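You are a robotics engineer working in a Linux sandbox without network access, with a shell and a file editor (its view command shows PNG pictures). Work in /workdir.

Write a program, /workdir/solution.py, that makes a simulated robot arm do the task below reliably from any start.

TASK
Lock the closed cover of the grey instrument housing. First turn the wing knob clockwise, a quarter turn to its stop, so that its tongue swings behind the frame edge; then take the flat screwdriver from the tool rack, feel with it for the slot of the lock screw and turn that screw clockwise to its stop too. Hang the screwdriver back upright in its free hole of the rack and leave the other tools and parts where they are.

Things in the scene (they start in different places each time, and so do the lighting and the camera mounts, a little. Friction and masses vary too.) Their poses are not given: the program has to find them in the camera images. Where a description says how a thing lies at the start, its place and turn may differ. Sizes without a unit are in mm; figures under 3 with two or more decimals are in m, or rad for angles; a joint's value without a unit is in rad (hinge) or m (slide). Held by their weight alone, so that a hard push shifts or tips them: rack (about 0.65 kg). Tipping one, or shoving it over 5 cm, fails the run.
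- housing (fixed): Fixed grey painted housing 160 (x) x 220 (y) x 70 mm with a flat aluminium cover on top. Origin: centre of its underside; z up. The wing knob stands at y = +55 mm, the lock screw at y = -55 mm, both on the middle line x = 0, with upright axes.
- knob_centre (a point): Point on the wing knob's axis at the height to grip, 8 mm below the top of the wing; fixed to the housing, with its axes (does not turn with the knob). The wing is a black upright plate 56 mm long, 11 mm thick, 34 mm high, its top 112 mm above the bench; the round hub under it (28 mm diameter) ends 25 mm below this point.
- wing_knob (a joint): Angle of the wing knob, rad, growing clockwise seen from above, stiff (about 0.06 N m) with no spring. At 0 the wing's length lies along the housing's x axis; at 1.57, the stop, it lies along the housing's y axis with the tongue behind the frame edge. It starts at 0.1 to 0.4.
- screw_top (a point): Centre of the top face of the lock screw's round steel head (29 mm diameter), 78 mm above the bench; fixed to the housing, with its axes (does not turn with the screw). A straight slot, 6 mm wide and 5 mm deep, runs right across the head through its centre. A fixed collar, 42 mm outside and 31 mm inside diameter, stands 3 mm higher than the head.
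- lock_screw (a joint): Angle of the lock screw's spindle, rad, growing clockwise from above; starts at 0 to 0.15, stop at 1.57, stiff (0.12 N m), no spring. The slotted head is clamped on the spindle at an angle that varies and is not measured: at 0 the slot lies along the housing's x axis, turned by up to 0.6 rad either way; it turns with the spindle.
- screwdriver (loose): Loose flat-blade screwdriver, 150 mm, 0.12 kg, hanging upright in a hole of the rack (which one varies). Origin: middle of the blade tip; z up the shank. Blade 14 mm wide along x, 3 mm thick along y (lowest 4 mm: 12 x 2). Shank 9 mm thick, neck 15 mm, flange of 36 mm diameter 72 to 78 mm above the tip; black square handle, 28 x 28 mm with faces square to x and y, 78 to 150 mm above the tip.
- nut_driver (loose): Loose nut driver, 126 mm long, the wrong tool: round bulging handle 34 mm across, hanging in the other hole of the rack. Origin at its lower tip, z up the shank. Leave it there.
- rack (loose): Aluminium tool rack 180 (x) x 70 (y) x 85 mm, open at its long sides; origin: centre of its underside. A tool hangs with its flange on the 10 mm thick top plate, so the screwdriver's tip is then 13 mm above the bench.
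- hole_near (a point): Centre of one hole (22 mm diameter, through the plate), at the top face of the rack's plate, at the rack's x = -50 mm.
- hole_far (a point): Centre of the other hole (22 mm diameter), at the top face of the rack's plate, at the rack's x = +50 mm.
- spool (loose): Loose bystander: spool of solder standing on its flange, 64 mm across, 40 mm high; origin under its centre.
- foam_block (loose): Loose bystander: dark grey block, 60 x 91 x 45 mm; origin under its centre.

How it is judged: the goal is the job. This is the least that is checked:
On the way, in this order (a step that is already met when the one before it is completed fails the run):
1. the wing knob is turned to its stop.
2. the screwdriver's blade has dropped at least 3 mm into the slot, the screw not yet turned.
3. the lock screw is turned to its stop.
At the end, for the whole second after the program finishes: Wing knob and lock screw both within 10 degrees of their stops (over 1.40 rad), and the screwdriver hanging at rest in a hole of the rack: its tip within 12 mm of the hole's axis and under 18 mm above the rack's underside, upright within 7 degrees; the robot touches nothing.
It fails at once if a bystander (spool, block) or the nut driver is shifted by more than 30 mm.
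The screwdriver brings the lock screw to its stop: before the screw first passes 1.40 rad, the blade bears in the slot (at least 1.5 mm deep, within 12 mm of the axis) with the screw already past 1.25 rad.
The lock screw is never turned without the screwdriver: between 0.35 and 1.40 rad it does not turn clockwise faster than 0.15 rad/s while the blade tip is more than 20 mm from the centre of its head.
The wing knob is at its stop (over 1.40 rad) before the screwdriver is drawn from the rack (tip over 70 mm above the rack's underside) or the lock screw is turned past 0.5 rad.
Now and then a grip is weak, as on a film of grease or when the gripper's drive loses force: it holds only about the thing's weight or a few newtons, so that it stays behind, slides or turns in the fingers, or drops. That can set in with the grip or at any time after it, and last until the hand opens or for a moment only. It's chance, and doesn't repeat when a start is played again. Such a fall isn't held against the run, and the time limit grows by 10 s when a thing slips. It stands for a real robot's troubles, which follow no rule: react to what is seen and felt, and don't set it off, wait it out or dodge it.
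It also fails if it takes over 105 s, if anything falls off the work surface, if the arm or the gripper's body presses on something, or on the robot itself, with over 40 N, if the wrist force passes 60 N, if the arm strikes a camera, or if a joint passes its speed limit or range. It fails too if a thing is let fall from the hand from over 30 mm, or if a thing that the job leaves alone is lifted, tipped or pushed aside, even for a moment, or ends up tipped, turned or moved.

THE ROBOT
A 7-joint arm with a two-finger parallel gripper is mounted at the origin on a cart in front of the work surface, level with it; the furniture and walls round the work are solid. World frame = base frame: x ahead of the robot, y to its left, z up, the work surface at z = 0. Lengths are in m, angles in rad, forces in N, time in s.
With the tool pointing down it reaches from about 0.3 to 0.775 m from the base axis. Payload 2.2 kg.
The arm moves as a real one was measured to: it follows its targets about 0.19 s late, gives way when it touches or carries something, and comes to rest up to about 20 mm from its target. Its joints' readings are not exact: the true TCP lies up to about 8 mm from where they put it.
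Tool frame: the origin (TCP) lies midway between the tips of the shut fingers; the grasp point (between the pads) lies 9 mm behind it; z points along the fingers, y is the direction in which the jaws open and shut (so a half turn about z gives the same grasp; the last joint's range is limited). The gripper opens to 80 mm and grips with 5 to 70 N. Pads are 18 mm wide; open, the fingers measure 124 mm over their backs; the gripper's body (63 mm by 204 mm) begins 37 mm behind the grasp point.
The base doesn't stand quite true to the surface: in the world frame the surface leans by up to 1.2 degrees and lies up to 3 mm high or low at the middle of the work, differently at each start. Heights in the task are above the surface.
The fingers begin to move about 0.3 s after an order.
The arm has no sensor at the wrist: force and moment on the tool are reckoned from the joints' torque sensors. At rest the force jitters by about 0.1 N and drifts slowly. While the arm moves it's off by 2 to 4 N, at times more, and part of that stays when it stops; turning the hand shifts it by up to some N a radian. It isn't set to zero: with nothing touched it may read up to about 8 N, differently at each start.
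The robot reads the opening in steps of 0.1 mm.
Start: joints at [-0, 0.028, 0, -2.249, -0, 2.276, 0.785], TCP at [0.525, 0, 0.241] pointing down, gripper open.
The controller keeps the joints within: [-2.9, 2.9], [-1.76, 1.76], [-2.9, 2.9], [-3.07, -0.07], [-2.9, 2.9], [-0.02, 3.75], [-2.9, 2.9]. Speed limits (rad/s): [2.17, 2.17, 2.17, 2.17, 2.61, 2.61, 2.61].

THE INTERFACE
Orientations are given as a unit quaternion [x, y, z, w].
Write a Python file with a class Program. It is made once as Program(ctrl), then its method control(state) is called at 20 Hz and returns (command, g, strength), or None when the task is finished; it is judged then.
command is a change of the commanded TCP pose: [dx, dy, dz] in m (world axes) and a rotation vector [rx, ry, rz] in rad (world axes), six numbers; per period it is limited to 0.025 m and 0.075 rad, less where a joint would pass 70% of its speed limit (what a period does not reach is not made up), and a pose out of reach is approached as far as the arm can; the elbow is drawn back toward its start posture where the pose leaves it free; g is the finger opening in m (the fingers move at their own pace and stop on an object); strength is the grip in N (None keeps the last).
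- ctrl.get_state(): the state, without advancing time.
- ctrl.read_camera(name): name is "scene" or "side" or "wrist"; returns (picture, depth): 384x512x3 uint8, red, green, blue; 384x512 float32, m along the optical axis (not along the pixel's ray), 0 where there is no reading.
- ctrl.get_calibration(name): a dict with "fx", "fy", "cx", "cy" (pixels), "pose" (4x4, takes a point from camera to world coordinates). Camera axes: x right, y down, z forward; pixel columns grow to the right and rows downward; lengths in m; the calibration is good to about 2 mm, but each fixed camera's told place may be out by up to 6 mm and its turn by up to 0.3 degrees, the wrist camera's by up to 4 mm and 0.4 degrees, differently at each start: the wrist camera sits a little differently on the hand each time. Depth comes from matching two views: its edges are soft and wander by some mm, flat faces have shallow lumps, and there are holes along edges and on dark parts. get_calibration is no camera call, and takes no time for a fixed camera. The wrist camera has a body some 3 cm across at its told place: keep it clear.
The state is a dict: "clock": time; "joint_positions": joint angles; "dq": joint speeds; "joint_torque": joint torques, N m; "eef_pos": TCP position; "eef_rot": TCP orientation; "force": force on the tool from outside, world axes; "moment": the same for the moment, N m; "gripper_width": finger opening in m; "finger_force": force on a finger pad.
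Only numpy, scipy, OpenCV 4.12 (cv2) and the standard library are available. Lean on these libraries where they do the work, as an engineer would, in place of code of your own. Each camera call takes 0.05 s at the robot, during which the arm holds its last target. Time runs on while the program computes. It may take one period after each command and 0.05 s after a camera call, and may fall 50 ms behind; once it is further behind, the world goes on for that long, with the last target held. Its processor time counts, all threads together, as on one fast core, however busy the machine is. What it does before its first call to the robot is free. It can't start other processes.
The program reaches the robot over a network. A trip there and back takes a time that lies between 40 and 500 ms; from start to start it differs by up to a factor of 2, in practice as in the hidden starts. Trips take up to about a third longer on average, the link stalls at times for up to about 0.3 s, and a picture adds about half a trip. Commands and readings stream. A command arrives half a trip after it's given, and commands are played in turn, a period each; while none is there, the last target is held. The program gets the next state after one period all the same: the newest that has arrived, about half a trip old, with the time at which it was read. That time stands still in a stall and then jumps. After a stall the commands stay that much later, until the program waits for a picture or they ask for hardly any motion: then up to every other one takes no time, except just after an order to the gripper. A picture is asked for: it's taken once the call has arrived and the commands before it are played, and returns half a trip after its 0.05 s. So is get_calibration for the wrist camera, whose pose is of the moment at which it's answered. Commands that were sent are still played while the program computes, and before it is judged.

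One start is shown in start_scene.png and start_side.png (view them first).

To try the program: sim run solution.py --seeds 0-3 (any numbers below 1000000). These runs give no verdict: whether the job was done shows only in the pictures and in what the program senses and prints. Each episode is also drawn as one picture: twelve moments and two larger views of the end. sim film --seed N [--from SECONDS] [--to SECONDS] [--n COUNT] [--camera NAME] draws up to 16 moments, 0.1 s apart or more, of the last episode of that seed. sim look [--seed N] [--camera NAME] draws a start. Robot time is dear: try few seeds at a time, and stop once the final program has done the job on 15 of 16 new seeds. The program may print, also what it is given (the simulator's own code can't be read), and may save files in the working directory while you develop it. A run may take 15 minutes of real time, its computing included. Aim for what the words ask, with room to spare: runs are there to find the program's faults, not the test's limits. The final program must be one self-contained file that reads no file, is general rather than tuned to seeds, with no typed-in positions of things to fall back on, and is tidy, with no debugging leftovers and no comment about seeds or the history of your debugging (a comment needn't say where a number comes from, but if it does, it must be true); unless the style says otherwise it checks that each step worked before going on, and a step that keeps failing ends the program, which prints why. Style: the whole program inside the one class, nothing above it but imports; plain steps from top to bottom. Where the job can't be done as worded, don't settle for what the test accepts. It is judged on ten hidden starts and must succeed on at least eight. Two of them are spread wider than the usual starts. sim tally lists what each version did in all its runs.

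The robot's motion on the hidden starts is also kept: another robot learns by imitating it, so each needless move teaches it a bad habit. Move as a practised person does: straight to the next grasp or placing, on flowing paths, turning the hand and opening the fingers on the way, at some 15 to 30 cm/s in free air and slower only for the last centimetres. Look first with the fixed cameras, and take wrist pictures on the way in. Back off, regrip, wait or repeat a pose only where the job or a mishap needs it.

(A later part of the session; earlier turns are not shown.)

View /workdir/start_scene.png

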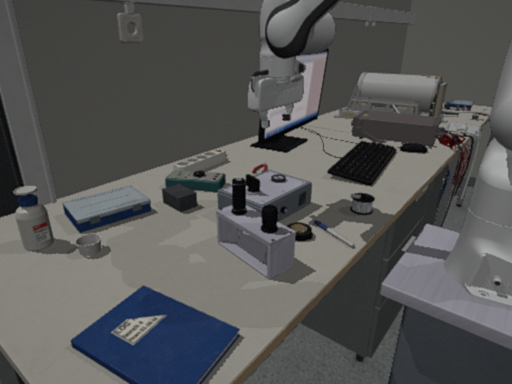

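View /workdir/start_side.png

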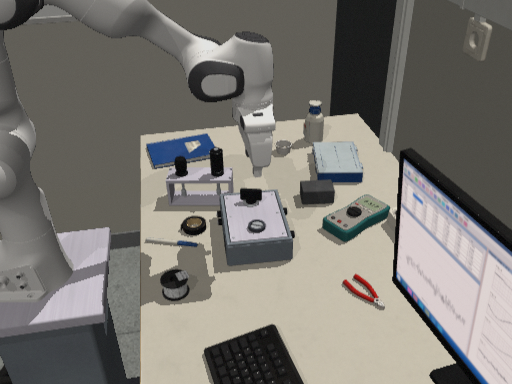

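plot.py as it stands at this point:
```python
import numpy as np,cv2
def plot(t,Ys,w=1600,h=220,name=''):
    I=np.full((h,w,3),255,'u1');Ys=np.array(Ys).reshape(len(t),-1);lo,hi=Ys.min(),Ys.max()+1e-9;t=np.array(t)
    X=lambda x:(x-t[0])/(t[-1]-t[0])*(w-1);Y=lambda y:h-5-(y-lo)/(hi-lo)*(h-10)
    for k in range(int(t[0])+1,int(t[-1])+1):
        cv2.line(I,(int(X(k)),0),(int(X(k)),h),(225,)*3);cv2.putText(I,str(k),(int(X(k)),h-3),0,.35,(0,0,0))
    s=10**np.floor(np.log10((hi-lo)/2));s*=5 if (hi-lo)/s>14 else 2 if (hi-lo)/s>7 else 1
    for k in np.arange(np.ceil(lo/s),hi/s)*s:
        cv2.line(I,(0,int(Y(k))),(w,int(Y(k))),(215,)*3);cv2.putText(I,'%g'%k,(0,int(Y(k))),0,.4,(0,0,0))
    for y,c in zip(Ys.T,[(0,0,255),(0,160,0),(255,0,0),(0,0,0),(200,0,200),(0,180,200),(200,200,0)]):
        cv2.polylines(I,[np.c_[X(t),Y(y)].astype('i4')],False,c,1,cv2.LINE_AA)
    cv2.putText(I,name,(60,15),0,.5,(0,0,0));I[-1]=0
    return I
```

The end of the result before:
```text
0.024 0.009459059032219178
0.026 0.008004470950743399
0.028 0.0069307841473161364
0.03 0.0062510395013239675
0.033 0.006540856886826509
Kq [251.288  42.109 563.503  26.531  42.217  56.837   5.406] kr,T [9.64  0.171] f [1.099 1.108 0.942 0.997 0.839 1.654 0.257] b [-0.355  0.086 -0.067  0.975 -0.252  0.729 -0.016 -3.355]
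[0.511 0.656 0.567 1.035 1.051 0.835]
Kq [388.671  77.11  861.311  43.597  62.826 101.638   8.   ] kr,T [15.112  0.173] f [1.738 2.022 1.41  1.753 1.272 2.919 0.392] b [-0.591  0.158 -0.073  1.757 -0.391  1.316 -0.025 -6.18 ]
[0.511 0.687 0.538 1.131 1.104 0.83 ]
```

```bash
cd /workdir; cat > solution.py <<'E'
from collections import deque

import cv2
import numpy as np
from scipy.optimize import least_squares
from scipy.spatial.transform import Rotation
from scipy.special import expit


class Program:
    """Locks the housing: wing knob, screwdriver, lock screw, screwdriver back."""

    class Failed(Exception):
        """A step did not work; the text says why."""

    PERIOD = 0.05
    UP = np.array([0.0, 0.0, 1.0])

    # Heights above the bench and sizes from the task, in m.
    COVER, WING_TOP, HEAD_TOP, PLATE, HANDLE_TOP = 0.070, 0.112, 0.078, 0.085, 0.163
    TOOL_LENGTH = 0.150
    HANDLE_BITE = 0.032  # how far the fingertips reach down the handle

    # The arm: link geometry (a, d, twist in quarter turns), and a spring and
    # dry friction model fitted to its measured motion.
    LINKS = [(0, 0.333, 0), (0, 0, -1), (0, 0.316, 1), (0.0825, 0, 1),
             (-0.0825, 0.384, -1), (0, 0, 1), (0.088, 0, 1)]
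    JOINT_SPRING = np.diag([251, 42, 563, 26.5, 42, 57, 5.4])
    HAND_SPRING = np.diag([400, 400, 400, 9.6, 9.6, 9.6])
    FRICTION = np.array([1.10, 1.11, 0.94, 1.00, 0.84, 1.65, 0.26])
    TORQUE_BIAS = np.array([-0.36, 0.09, -0.07, 0.98, -0.25, 0.73, -0.02])
    SAG_LOAD = 3.4

    def __init__(self, ctrl):
        self.ctrl = ctrl
        self.take_state(ctrl.get_state())
        self.aim_pos, self.aim_rot = self.pos, self.rot
        self.trail = deque([(self.pos, self.rot)] * 12, maxlen=12)
        self.sliding = np.zeros(7)
        self.trim = np.zeros(6)
        self.load = 0.0
        lead = self.lead(self.jacobian())
        self.sent_pos = self.pos + lead[:3]
        self.sent_rot = Rotation.from_rotvec(lead[3:]) * self.rot
        self.last_clock = self.state["clock"]
        self.opening, self.strength = 0.08, 40.0
        self.steps = self.job()

    def control(self, state):
        self.take_state(state)
        try:
            return next(self.steps), self.opening, self.strength
        except StopIteration:
            return None
        except self.Failed as reason:
            print(f"Stopped: {reason}")
            return None

    # ------------------------------------------------------------------ the job

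    def job(self):
        self.survey()
        yield from self.turn_knob()
        yield from self.take_screwdriver()
        for k in range(10): yield from self.hold(.05)
        self.wrist_view()
        yaw = self.choose_yaw(self.slot_yaw, np.pi, self.screw, 2.0)
        rot = self.pointing_down(yaw, self.cover_up)
        yield from self.glide([self.screw + .19*self.UP, self.screw + .135*self.cover_up], rot)
        yield from self.settle()
        self.wrist_view()
        rot = self.pointing_down(self.handle_yaw, self.plate_up)
        yield from self.glide([self.screw + .19*self.UP, self.hole + .18*self.UP, self.hole + .14*self.plate_up], rot)
        yield from self.settle()
        self.wrist_view()

    def survey(self):
        """Finds the housing and the rack roughly, and calibrates the wrist camera."""
        points = np.vstack([self.fixed_view("side"), self.fixed_view("scene")])
        self.calibrate_wrist_camera()

        centre, self.housing_yaw = self.find_box(points, (0.160, 0.220), 0.058, 0.118, "housing")
        offset = 0.055 * self.heading(self.housing_yaw + np.pi / 2)
        if self.count(points, centre - offset, 0.09, 0.12) > self.count(points, centre + offset, 0.09, 0.12):
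            offset, self.housing_yaw = -offset, self.housing_yaw + np.pi
        self.knob = centre + offset + self.WING_TOP * self.UP
        self.screw = centre - offset + self.HEAD_TOP * self.UP
        self.cover_up = self.UP

        local = Rotation.from_euler("z", -self.housing_yaw).apply(points - centre)
        points[(np.abs(local[:, :2]) < (0.095, 0.125)).all(axis=1), 2] = 0.0
        centre, self.rack_yaw = self.find_box(points, (0.180, 0.070), 0.070, 0.175, "rack")
        offset = 0.050 * self.heading(self.rack_yaw)
        if self.count(points, centre - offset, 0.143, 0.175) > self.count(points, centre + offset, 0.143, 0.175):
            offset = -offset
        self.hole = centre + offset + self.PLATE * self.UP
        self.other_hole = centre - offset + self.PLATE * self.UP
        self.plate_up = self.UP

    def turn_knob(self):
        yaw = self.choose_yaw(self.housing_yaw - 0.25, np.pi, self.knob, 1.42)
        self.opening = 0.04
        yield from self.glide([self.knob + 0.045 * self.UP], self.pointing_down(yaw, self.UP))
        yield from self.settle(0.01)
        view = self.wrist_view()
        self.see_screw(view)
        self.see_wing(view)
        across = self.knob - self.screw
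        stop_yaw = np.arctan2(across[1], across[0])

        for _ in range(3):
            yaw = self.nearest(self.wing_yaw, np.pi, self.yaw())
            stop_yaw = self.nearest(stop_yaw, np.pi, yaw - 0.7)
            yield from self.glide([self.knob - 0.017 * self.cover_up],
                                  self.pointing_down(yaw, self.cover_up), speed=0.1)
            yield from self.settle(0.003)
            yield from self.grip(40.0)
            yield from self.turn_to_stop(self.aim_pos, yaw - stop_yaw - 0.05, yaw - stop_yaw + 0.12)
            yield from self.release(0.04)
            self.see_wing(self.wrist_view(), whole=False)
            if self.nearest(self.wing_yaw - stop_yaw, np.pi, 0.7) < 0.08:
                return
        raise self.Failed("the wing knob does not reach its stop")

    def take_screwdriver(self):
        above = self.hole + (self.HANDLE_TOP - self.PLATE + 0.045) * self.UP
        yaw = self.nearest(self.rack_yaw, np.pi, 0.0)
        self.opening = 0.06
        rise = np.append(self.aim_pos[:2], above[2])
        yield from self.glide([rise, above], self.pointing_down(yaw, self.plate_up), turn_from=1)
        yield from self.settle(0.01)
        self.see_handle(self.wrist_view())
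        self.handle_yaw = self.nearest(self.handle_yaw, np.pi / 2, yaw)
        yield from self.glide([self.handle + 0.015 * self.plate_up, self.handle - self.HANDLE_BITE * self.plate_up],
                              self.pointing_down(self.handle_yaw, self.plate_up), speed=0.1)
        yield from self.settle(0.0015)
        yield from self.grip(70.0)
        self.wrist_view()
        self.load = 1.2
        yield from self.glide([self.aim_pos + 0.13 * self.plate_up], speed=0.15)

    # --------------------------------------------------------- moves with feeling

    def grip(self, strength):
        """Shuts the fingers and waits until they have stopped."""
        start = self.state["gripper_width"]
        self.opening, self.strength = 0.0, strength
        for _ in range(40):
            width, clock = self.state["gripper_width"], self.state["clock"]
            yield from self.hold(self.PERIOD)
            now = self.state["gripper_width"]
            if self.state["clock"] > clock and now < start - 0.004 and abs(now - width) < 0.0003:
                return

    def release(self, opening):
        """Opens the fingers and waits until they are clear of what they held."""
        clear = min(self.state["gripper_width"] + 0.016, opening - 0.002)
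        self.opening = opening
        for _ in range(40):
            yield from self.hold(self.PERIOD)
            if self.state["gripper_width"] > clear:
                return
        raise self.Failed("the fingers do not open")

    def turn_to_stop(self, pivot, earliest, latest):
        """Turns clockwise about pivot, slowly from the angle earliest on. True if a stop was felt."""
        pos, rot, yaw = self.aim_pos, self.aim_rot, self.yaw()
        rest = self.state["joint_torque"][6]
        angle, rate, felt = 0.0, 0.0, False
        while angle < latest and not felt:
            rate = min(rate + 0.15, 1.1, np.sqrt(0.15 ** 2 + 4.0 * max(earliest - 0.05 - angle, 0.0)))
            angle += rate * self.PERIOD
            turn = Rotation.from_rotvec(-angle * self.cover_up)
            yield self.command(pivot + turn.apply(pos - pivot), turn * rot, correct=False)
            felt = self.state["joint_torque"][6] - rest > 0.35
        turn = Rotation.from_rotvec((self.yaw() - yaw) * self.cover_up)
        yield self.command(pivot + turn.apply(pos - pivot), turn * rot, correct=False)
        return felt

    # ---------------------------------------------------------------- free moves

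    def glide(self, waypoints, rot=None, speed=0.28, turn_from=0):
        """Moves along the waypoints, each leg setting in before the last has ended.

        The hand turns to rot during the leg turn_from.
        """
        pos, start_rot = self.aim_pos, self.aim_rot
        turn = np.zeros(3) if rot is None else (rot * start_rot.inv()).as_rotvec()
        legs = np.diff([pos, *waypoints], axis=0)
        lengths = np.linalg.norm(legs, axis=1)
        times = np.maximum(1.5 * lengths / speed, np.sqrt(6.0 * lengths / 0.7) + self.PERIOD)
        angle = np.linalg.norm(turn)
        times[turn_from] = max(times[turn_from], 1.5 * angle / 1.35, np.sqrt(6.0 * angle / 5.0))
        starts = np.append(0.0, np.cumsum(times[:-1] - 0.5 * np.minimum(times[:-1], times[1:])))
        for t in np.arange(self.PERIOD, starts[-1] + times[-1] + self.PERIOD, self.PERIOD):
            share = np.clip((t - starts) / times, 0.0, 1.0)
            share = share ** 2 * (3.0 - 2.0 * share)
            yield self.command(pos + share @ legs, Rotation.from_rotvec(share[turn_from] * turn) * start_rot)

    def settle(self, tolerance=0.001):
        """Waits, for a short while at most, until the hand is at rest where it should be."""
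        for _ in range(30):
            yield self.command(self.aim_pos, self.aim_rot)
            twist = self.jacobian() @ self.state["dq"]
            still = np.linalg.norm(twist[:3]) < 0.008 and np.linalg.norm(twist[3:]) < 0.04
            if still and np.linalg.norm(self.pos - self.aim_pos) < tolerance:
                return

    def hold(self, seconds):
        for _ in range(round(seconds / self.PERIOD)):
            yield self.command(self.aim_pos, self.aim_rot, correct=False)

    def command(self, pos, rot, correct=True):
        """One period's command toward a pose, leading it by what friction and sag take away.

        With correct, the hand's distance from its recent path is also worked off.
        """
        jacobian = self.jacobian()
        inverse = np.linalg.pinv(jacobian)
        move = np.append(pos - self.aim_pos, (rot * self.aim_rot.inv()).as_rotvec())
        self.aim_pos, self.aim_rot = pos, rot
        self.trail.append((pos, rot))
        if correct and self.state["clock"] > self.last_clock:
            nudge = 1.2 * self.PERIOD * self.path_error()
            self.trim += nudge
            move += nudge
        self.last_clock = self.state["clock"]
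        elbow_drift = -0.03 * self.state["joint_positions"][2] * (np.eye(7) - inverse @ jacobian)[2]
        change = np.clip((inverse @ move + elbow_drift) / 0.0006, -0.5, 0.5)
        self.sliding = np.clip(self.sliding + change, -1.0, 1.0)

        lead = self.lead(jacobian) + self.trim
        shift = pos + lead[:3] - self.sent_pos
        turn = (Rotation.from_rotvec(lead[3:]) * rot * self.sent_rot.inv()).as_rotvec()
        shift /= max(1.0, np.linalg.norm(shift) / 0.024)
        turn /= max(1.0, np.linalg.norm(turn) / 0.074)
        self.sent_pos = self.sent_pos + shift
        self.sent_rot = Rotation.from_rotvec(turn) * self.sent_rot
        return np.append(shift, turn)

    def lead(self, jacobian):
        """How far the target has to lie ahead of the hand."""
        spring = self.JOINT_SPRING + jacobian.T @ self.HAND_SPRING @ jacobian
        torque = 0.85 * self.FRICTION * self.sliding - self.TORQUE_BIAS + (self.SAG_LOAD + self.load) * jacobian[2]
        return jacobian @ np.linalg.solve(spring, torque)

    def path_error(self):
        """From the hand to the nearest pose of its recent path, so that lag does not count as error."""
        scale = np.repeat([1.0, 0.15], 3)
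        positions, rots = zip(*self.trail)
        errors = scale * np.hstack([positions - self.pos, (Rotation.concatenate(rots) * self.rot.inv()).as_rotvec()])
        legs = np.diff(errors, axis=0)
        share = np.clip(-(errors[:-1] * legs).sum(axis=1) / ((legs ** 2).sum(axis=1) + 1e-12), 0.0, 1.0)
        errors = errors[:-1] + share[:, None] * legs
        error = errors[np.argmin((errors ** 2).sum(axis=1))]
        trust = 1.0 / (1.0 + (np.linalg.norm(legs, axis=1).sum() / 0.05) ** 2)
        return trust * np.clip(error, -0.004, 0.004) / scale

    # ------------------------------------------------------------------ geometry

    def take_state(self, state):
        self.state = state
        self.pos = np.array(state["eef_pos"])
        self.rot = Rotation.from_quat(state["eef_rot"])

    def jacobian(self):
        twists = [link[2] * np.pi / 2 for link in self.LINKS]
        turns = Rotation.from_euler("XZ", np.c_[twists, self.state["joint_positions"]]).as_matrix()
        frame, origin, axes, origins = np.eye(3), np.zeros(3), [], []
        for (a, d, _), turn in zip(self.LINKS, turns):
            origin = origin + a * frame[:, 0]
            frame = frame @ turn
            origin = origin + d * frame[:, 2]
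            axes.append(frame[:, 2])
            origins.append(origin)
        return np.hstack([np.cross(axes, self.pos - origins), axes]).T

    def yaw(self):
        """The hand's heading, counted on through whole turns as the last joint is."""
        x = self.rot.apply([1.0, 0.0, 0.0])
        rough = np.arctan2(self.pos[1], self.pos[0]) + np.pi / 4 - self.state["joint_positions"][6]
        return self.nearest(np.arctan2(x[1], x[0]), 2 * np.pi, rough)

    def choose_yaw(self, yaw, symmetry, place, sweep=0.0):
        """The nearest equivalent heading that leaves the last joint room for a clockwise sweep."""
        middle = np.arctan2(place[1], place[0]) + np.pi / 4
        options = yaw + symmetry * np.arange(-8, 9)
        options = options[(options - sweep > middle - 2.8) & (options < middle + 2.8)]
        return options[np.argmin(np.abs(options - self.yaw()))]

    def pointing_down(self, yaw, up):
        return self.levelling(up) * Rotation.from_euler("xz", [np.pi, yaw])

    def levelling(self, up):
        return Rotation.from_rotvec(np.cross(self.UP, up))

    @staticmethod
    def nearest(angle, symmetry, to):
        return angle + symmetry * np.round((to - angle) / symmetry)

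    @staticmethod
    def heading(yaw):
        return np.array([np.cos(yaw), np.sin(yaw), 0.0])

    # -------------------------------------------------------------- fixed cameras

    @staticmethod
    def rays(lens, shape):
        rows, columns = np.indices(shape)
        return np.dstack([(columns - lens["cx"]) / lens["fx"], (rows - lens["cy"]) / lens["fy"], np.ones(shape)])

    def fit_plane(self, points, height, bands):
        """Coefficients of z = a x + b y + c for the level face near a height."""
        plane = np.array([0.0, 0.0, height])
        terms = np.c_[points[:, :2], np.ones(len(points))]
        for band in bands:
            near = np.abs(points[:, 2] - terms @ plane) < band
            if near.sum() < 100:
                raise self.Failed(f"no level face is seen at a height of {height:.3f} m")
            plane = np.linalg.lstsq(terms[near], points[near, 2], rcond=None)[0]
        return plane

    def fixed_view(self, name):
        """The points within reach, with z as the height above the bench."""
        _, depth = self.ctrl.read_camera(name)
        lens = self.ctrl.get_calibration(name)
        points = (self.rays(lens, depth.shape) * depth[..., None])[depth > 0]
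        points = points @ lens["pose"][:3, :3].T + lens["pose"][:3, 3]
        points = points[(points[:, 0] > 0.2) & (np.hypot(points[:, 0], points[:, 1]) < 0.88) & (points[:, 2] < 0.2)]
        plane = self.fit_plane(points[::4], 0.0, (0.025, 0.012, 0.006, 0.004))
        points[:, 2] -= points[:, :2] @ plane[:2] + plane[2]
        return points

    def find_box(self, points, size, low, high, name):
        """Centre and heading of the free-standing rectangle whose top lies between two heights."""
        cell, corner = 0.005, points[:, :2].min(axis=0)
        index = np.round((points[:, :2] - corner) / cell).astype(int)
        top = np.full(index.max(axis=0) + 1, -1.0)
        np.maximum.at(top, tuple(index.T), points[:, 2])
        raised = ((top > low) & (top < high)).astype(np.float32)
        votes = raised - ((top > -1.0) & (top < low - 0.02) | (top > high))
        grid = cell * (np.indices((71, 71)).reshape(2, -1).T - 35)
        best = (0.2 * size[0] * size[1] / cell ** 2, None, None)
        for yaw in np.radians(np.arange(-90, 90, 3)):
            outside = self.box_distance(grid, (0.0, 0.0, yaw), size).reshape(71, 71)
            inside = np.clip(0.5 - outside / cell, 0.0, 1.0)
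            rim = (outside < 0.025) - inside
            score = cv2.filter2D(votes, -1, inside) - cv2.filter2D(raised, -1, rim)
            if score.max() > best[0]:
                best = (score.max(), np.unravel_index(score.argmax(), score.shape), yaw)
        if best[1] is None:
            raise self.Failed(f"the {name} is not seen")
        return np.append(corner + cell * np.array(best[1]), 0.0), best[2]

    @staticmethod
    def count(points, place, low, high):
        near = np.linalg.norm(points[:, :2] - place[:2], axis=1) < 0.035
        return np.sum(near & (points[:, 2] > low) & (points[:, 2] < high))

    @staticmethod
    def box_distance(xy, pose, size):
        """How far points lie outside a rectangle at pose (x, y, heading); negative inside."""
        cos, sin = np.cos(pose[2]), np.sin(pose[2])
        x, y = xy[:, 0] - pose[0], xy[:, 1] - pose[1]
        return np.maximum(np.abs(cos * x + sin * y) - size[0] / 2, np.abs(cos * y - sin * x) - size[1] / 2)

    # --------------------------------------------------------------- wrist camera

    def calibrate_wrist_camera(self):
        """Corrects the camera's told place on the hand by where it sees the open fingers' pads."""
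        _, depth = self.ctrl.read_camera("wrist")
        self.lens = self.ctrl.get_calibration("wrist")
        self.wrist_rays = self.rays(self.lens, depth.shape)
        self.mount_rot = self.rot.inv() * Rotation.from_matrix(self.lens["pose"][:3, :3])
        self.mount_pos = self.rot.inv().apply(self.lens["pose"][:3, 3] - self.pos)
        points = self.mount_rot.apply((self.wrist_rays * depth[..., None])[(depth > 0) & (depth < 0.15)])
        for _ in range(2):
            x, y, z = (points + self.mount_pos).T
            pads = (z > -0.016) & (z < -0.006) & (np.abs(y) < 0.052)
            front = self.densest(x[pads])
            behind = x < front - 0.002
            middle = (self.densest(y[pads & behind & (y > 0)]) + self.densest(y[pads & behind & (y < 0)])) / 2
            shoulder = self.densest(z[behind & (np.abs(y) < 0.047) & (z < -0.012)])
            self.mount_pos -= np.clip([front - 0.0088, middle, shoulder + 0.0185], -0.005, 0.005)

    def densest(self, values, width=0.001):
        """The value round which most of the values gather."""
        if len(values) < 20:
            raise self.Failed("the wrist camera does not see what should be in front of it")
        values = np.sort(values)
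        crowd = np.searchsorted(values, values + width) - np.searchsorted(values, values - width)
        return np.median(values[np.abs(values - values[crowd.argmax()]) < width])

    def wrist_view(self):
        """A wrist picture: its points in the world, their brightness, and the camera's place."""
        self.picture, self.depth = self.ctrl.read_camera("wrist")
        self.take_state(self.ctrl.get_state())
        eye = self.pos + self.rot.apply(self.mount_pos)
        seen = self.depth > 0
        points = (self.wrist_rays[seen] * self.depth[seen, None]) @ (self.rot * self.mount_rot).as_matrix().T + eye
        return points, eye

    def level_face(self, view, place, radius):
        """The face round a place: the points near it, their heights above it, and its normal."""
        points = view[0][np.hypot(*(view[0][:, :2] - place[:2]).T) < radius]
        level = self.densest(points[np.abs(points[:, 2] - place[2]) < 0.02, 2][::5], 0.002)
        plane = self.fit_plane(points[::3], level, (0.004, 0.002, 0.0012))
        normal = np.append(-plane[:2], 1.0)
        return points, points[:, 2] - points[:, :2] @ plane[:2] - plane[2], normal / np.linalg.norm(normal)

    @staticmethod
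    def project(points, heights, eye, up, level):
        """Slides points along their lines of sight to a height above their face."""
        sight = points - eye
        return points + sight * ((level - heights) / (sight @ up))[:, None]

    def see_top(self, view, face, place, level, size):
        """Centre and heading of the rectangular top that stands about level above a face."""
        points, heights, up = face
        near = np.hypot(*(points[:, :2] - place[:2]).T) < 0.045
        level = self.densest(heights[near & (np.abs(heights - level) < 0.008)])
        top = points[near & (np.abs(heights - level) < 0.002)]
        centre = np.median(top, axis=0)
        flat = self.project(points, heights, view[1], up, level)
        use = (np.hypot(*(flat - centre)[:, :2].T) < size[0] / 2 + 0.014) & (heights < level + 0.004)
        stride = 1 + use.sum() // 4000
        xy, on_top = flat[use, :2][::stride], heights[use][::stride] > level - 0.005

        def misfit(pose):
            return expit(-self.box_distance(xy, pose, size) / 0.0008) - on_top

        guess = min(([*centre[:2], yaw] for yaw in np.arange(0, np.pi, 0.13)), key=lambda p: np.sum(misfit(p) ** 2))
        pose = least_squares(misfit, guess, x_scale=(0.001, 0.001, 0.05), max_nfev=15).x
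        return np.append(pose[:2], centre[2]), pose[2]

    def see_wing(self, view, whole=True):
        rise = self.WING_TOP - self.COVER
        face = self.level_face(view, self.knob - rise * self.UP, 0.09)
        centre, self.wing_yaw = self.see_top(view, face, self.knob, rise, (0.056, 0.011))
        if whole:
            self.knob = centre

    def see_handle(self, view):
        face = self.level_face(view, self.hole, 0.2)
        self.plate_up = face[2]
        self.handle, self.handle_yaw = self.see_top(view, face, self.hole, self.HANDLE_TOP - self.PLATE, (0.028, 0.028))

    def see_screw(self, view):
        """Fits collar, head and slot to the relief of the cover."""
        rise = self.HEAD_TOP - self.COVER
        points, heights, self.cover_up = self.level_face(view, self.screw - rise * self.UP, 0.12)
        flat = self.project(points, heights, view[1], self.cover_up, rise)
        centre = self.screw
        for radius in (0.045, 0.03, 0.025):
            near = np.hypot(*(flat - centre)[:, :2].T) < radius
            raised = near & (heights > 0.004) & (heights < 0.014)
            if raised.sum() < 200:
                raise self.Failed("the lock screw is not seen")
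            centre = flat[raised].mean(axis=0)
        use = near & (heights > -0.003) & (heights < 0.014)
        xy, relief = flat[use, :2], heights[use]

        def misfit(pose):
            radius = np.hypot(*(xy - pose[:2]).T)
            collar, head = expit((0.021 - radius) / 0.0006), expit((0.0155 - radius) / 0.0006)
            slot = expit(-self.box_distance(xy, pose, (0.031, 0.006)) / 0.0006)
            return ((rise + 0.003) * collar - 0.003 * head - 0.005 * slot - relief) / 0.001

        guess = min(([*centre[:2], yaw] for yaw in np.arange(0, np.pi, 0.13)), key=lambda p: np.sum(misfit(p) ** 2))
        pose = least_squares(misfit, guess, x_scale=(0.001, 0.001, 0.05), loss="soft_l1", max_nfev=15).x
        self.screw, self.slot_yaw = np.append(pose[:2], centre[2]), pose[2]
E
cat > wrap.txt <<'E'

import pickle as _pk, sys as _sys
_Base = Program
class Program(_Base):
    def __init__(s, ctrl):
        s._log=[]; s._views=[]; s._ev=[]
        s._id=int(abs(ctrl.get_calibration('scene')['pose'][0][3])*1e6)
        super().__init__(ctrl); print('id',s._id)
    def _snap(s):
        return {k:v for k,v in s.__dict__.items() if k[0]!='_' and k not in('ctrl','steps','wrist_rays','trail')}
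    def _flush(s):
        if s._views and s._views[-1][2] is None: s._views[-1][2]=s._snap()
    def wrist_view(s):
        s._flush(); r=super().wrist_view(); s._views.append([_sys._getframe(1).f_code.co_name,s._snap(),None]); return r
    def control(s, st):
        r=None
        try:
            r=super().control(st)
        finally:
            s._flush()
            g=s.steps;n=[]
            while g is not None and g.gi_frame: n.append(g.gi_code.co_name); g=g.gi_yieldfrom
            s._log.append(dict(s.state,aim=s.aim_pos,aimq=s.aim_rot.as_quat(),sent=s.sent_pos,trim=s.trim.copy(),sl=s.sliding,ph='/'.join(n[1:])))
            if r is None or len(s._log)%100==0: s._dump(r is None)
        return r
    def _dump(s,full):
        if full: _pk.dump((s._log,s._views),open('/workdir/data/run%d.pkl'%s._id,'wb'))
E
cat > go.sh <<'E'
cat solution.py wrap.txt $2 > dev.py; sim run dev.py --seeds $1 > out.txt; grep -v drawn out.txt | sed 's/(forces smoothed.*limit)//' | grep -v '^ *id \|printed:'
awk '/^seed [0-9]+:/{s=$2;sub(":","",s)} /^ +id /{system("mv data/run"$2".pkl data/s"s".pkl")}' out.txt
E
cat > tr.py <<'E'
from plot import *
import pickle,sys
from scipy.spatial.transform import Rotation as Ro
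L,V=pickle.load(open('data/s%s.pkl'%sys.argv[1],'rb'))
if len(sys.argv)>2:L=[l for l in L if float(sys.argv[2])<l['clock']<float(sys.argv[3])]
g=lambda k:np.array([l[k] for l in L]);t=g('clock');p=None
for l in L:
    if l['ph']!=p:p=l['ph'];print('%.2f'%l['clock'],p,end='; ')
cv2.imwrite('t.png',np.vstack([plot(t,(g('eef_pos')-[.5,0,0])*1e3,name='pos'),plot(t,((g('eef_pos')-g('aim'))*1e3).clip(-8,8),name='err'),
plot(t,np.degrees((Ro.from_quat(g('eef_rot'))*Ro.from_quat(g('aimq')).inv()).as_rotvec()).clip(-2,2),name='rot'),plot(t,g('trim')*[1e3,1e3,1e3,150,150,150],name='trim',h=150),plot(t,g('force'),name='F'),plot(t,g('joint_torque')[:,6],name='t7',h=160),plot(t,np.c_[g('gripper_width')*1e3,g('finger_force')],name='grip',h=160)]))
E
cat > vw.py <<'E'
import pickle,sys,cv2,numpy as np
from solution import Program
np.set_printoptions(precision=4,suppress=True,linewidth=200)
rows=[];idx=eval(sys.argv[1])
for s in sys.argv[2:]:
    L,V=pickle.load(open('data/s%s.pkl'%s,'rb'));a=[];b=[]
    print(s,V[0][1]['mount_pos']-[.0749,-.0083,-.0923])
    for i in idx:
        n,v,w=V[i];z=v['depth'];R=(v['rot']*v['mount_rot']).as_matrix();eye=v['pos']+v['rot'].apply(v['mount_pos']);c=v['lens']
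        P=Program.rays(c,z.shape)*z[...,None]@R.T+eye
        I=cv2.applyColorMap(np.clip(P[...,2]/(v['pos'][2]+.03)*255,0,255).astype('u1'),cv2.COLORMAP_TURBO);I[z==0]=0
        im=v['picture'][...,::-1].copy()
        def px(p):q=(p-eye)@R;return int(16*(q[0]/q[2]*c['fx']+c['cx'])),int(16*(q[1]/q[2]*c['fy']+c['cy']))
        for k,y,l in(('knob','wing_yaw',.028),('screw','slot_yaw',.021),('handle','handle_yaw',.014),('hole','rack_yaw',.011)):
            if y in w and k in w and ((w[k]-eye)@R)[2]>.05:
                for o,l in((0,l),(np.pi/2,.005)):
                    d=Program.heading(w[y]+o)*l;cv2.line(im,px(w[k]-d),px(w[k]+d),(0,255,0),1,cv2.LINE_AA,4)
        a.append(im);b.append(I)
    rows+=[np.hstack(a),np.hstack(b)]
cv2.imwrite('a.png',np.vstack(rows))
E
bash go.sh 0-2; python3 tr.py 0; python3 vw.py 0,1,2 0 1; cp a.png b.png; python3 vw.py 3,4,5,6 0 1
```

View /workdir/t.png

View /workdir/b.png

View /workdir/a.png

```text
seed 0: ran (36.63 s, 0.96 s of it while the program computed)
  peaks : {'wrist_N': 9.92, 'joint_speed': 0.7}
seed 1: ran (30.74 s, 0.97 s of it while the program computed)
  peaks : {'wrist_N': 5.29, 'joint_speed': 0.4}
seed 2: ran (15.39 s, 1.01 s of it while the program computed)
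  peaks : {'wrist_N': 11.13, 'joint_speed': 0.49}
    Stopped: the wing knob does not reach its stop
3 run
0.00 turn_knob/glide; 3.04 turn_knob/settle; 4.08 turn_knob/glide; 5.03 turn_knob/settle; 5.76 turn_knob/grip/hold; 6.67 turn_knob/turn_to_stop; 7.13 turn_knob/release/hold; 8.17 turn_knob/glide; 8.47 turn_knob/settle; 8.51 turn_knob/grip/hold; 9.41 turn_knob/turn_to_stop; 11.85 turn_knob/release/hold; 12.88 take_screwdriver/glide; 15.74 take_screwdriver/settle; 16.76 take_screwdriver/glide; 17.97 take_screwdriver/settle; 19.02 take_screwdriver/grip/hold; 20.29 take_screwdriver/glide; 21.59 hold; 22.57 glide; 26.26 settle; 28.16 glide; 33.20 settle; 35.24 ; 0 [ 0.0017 -0.0011  0.0005]
1 [0.0011 0.003  0.    ]
0 [ 0.0017 -0.0011  0.0005]
1 [0.0011 0.003  0.    ]
```

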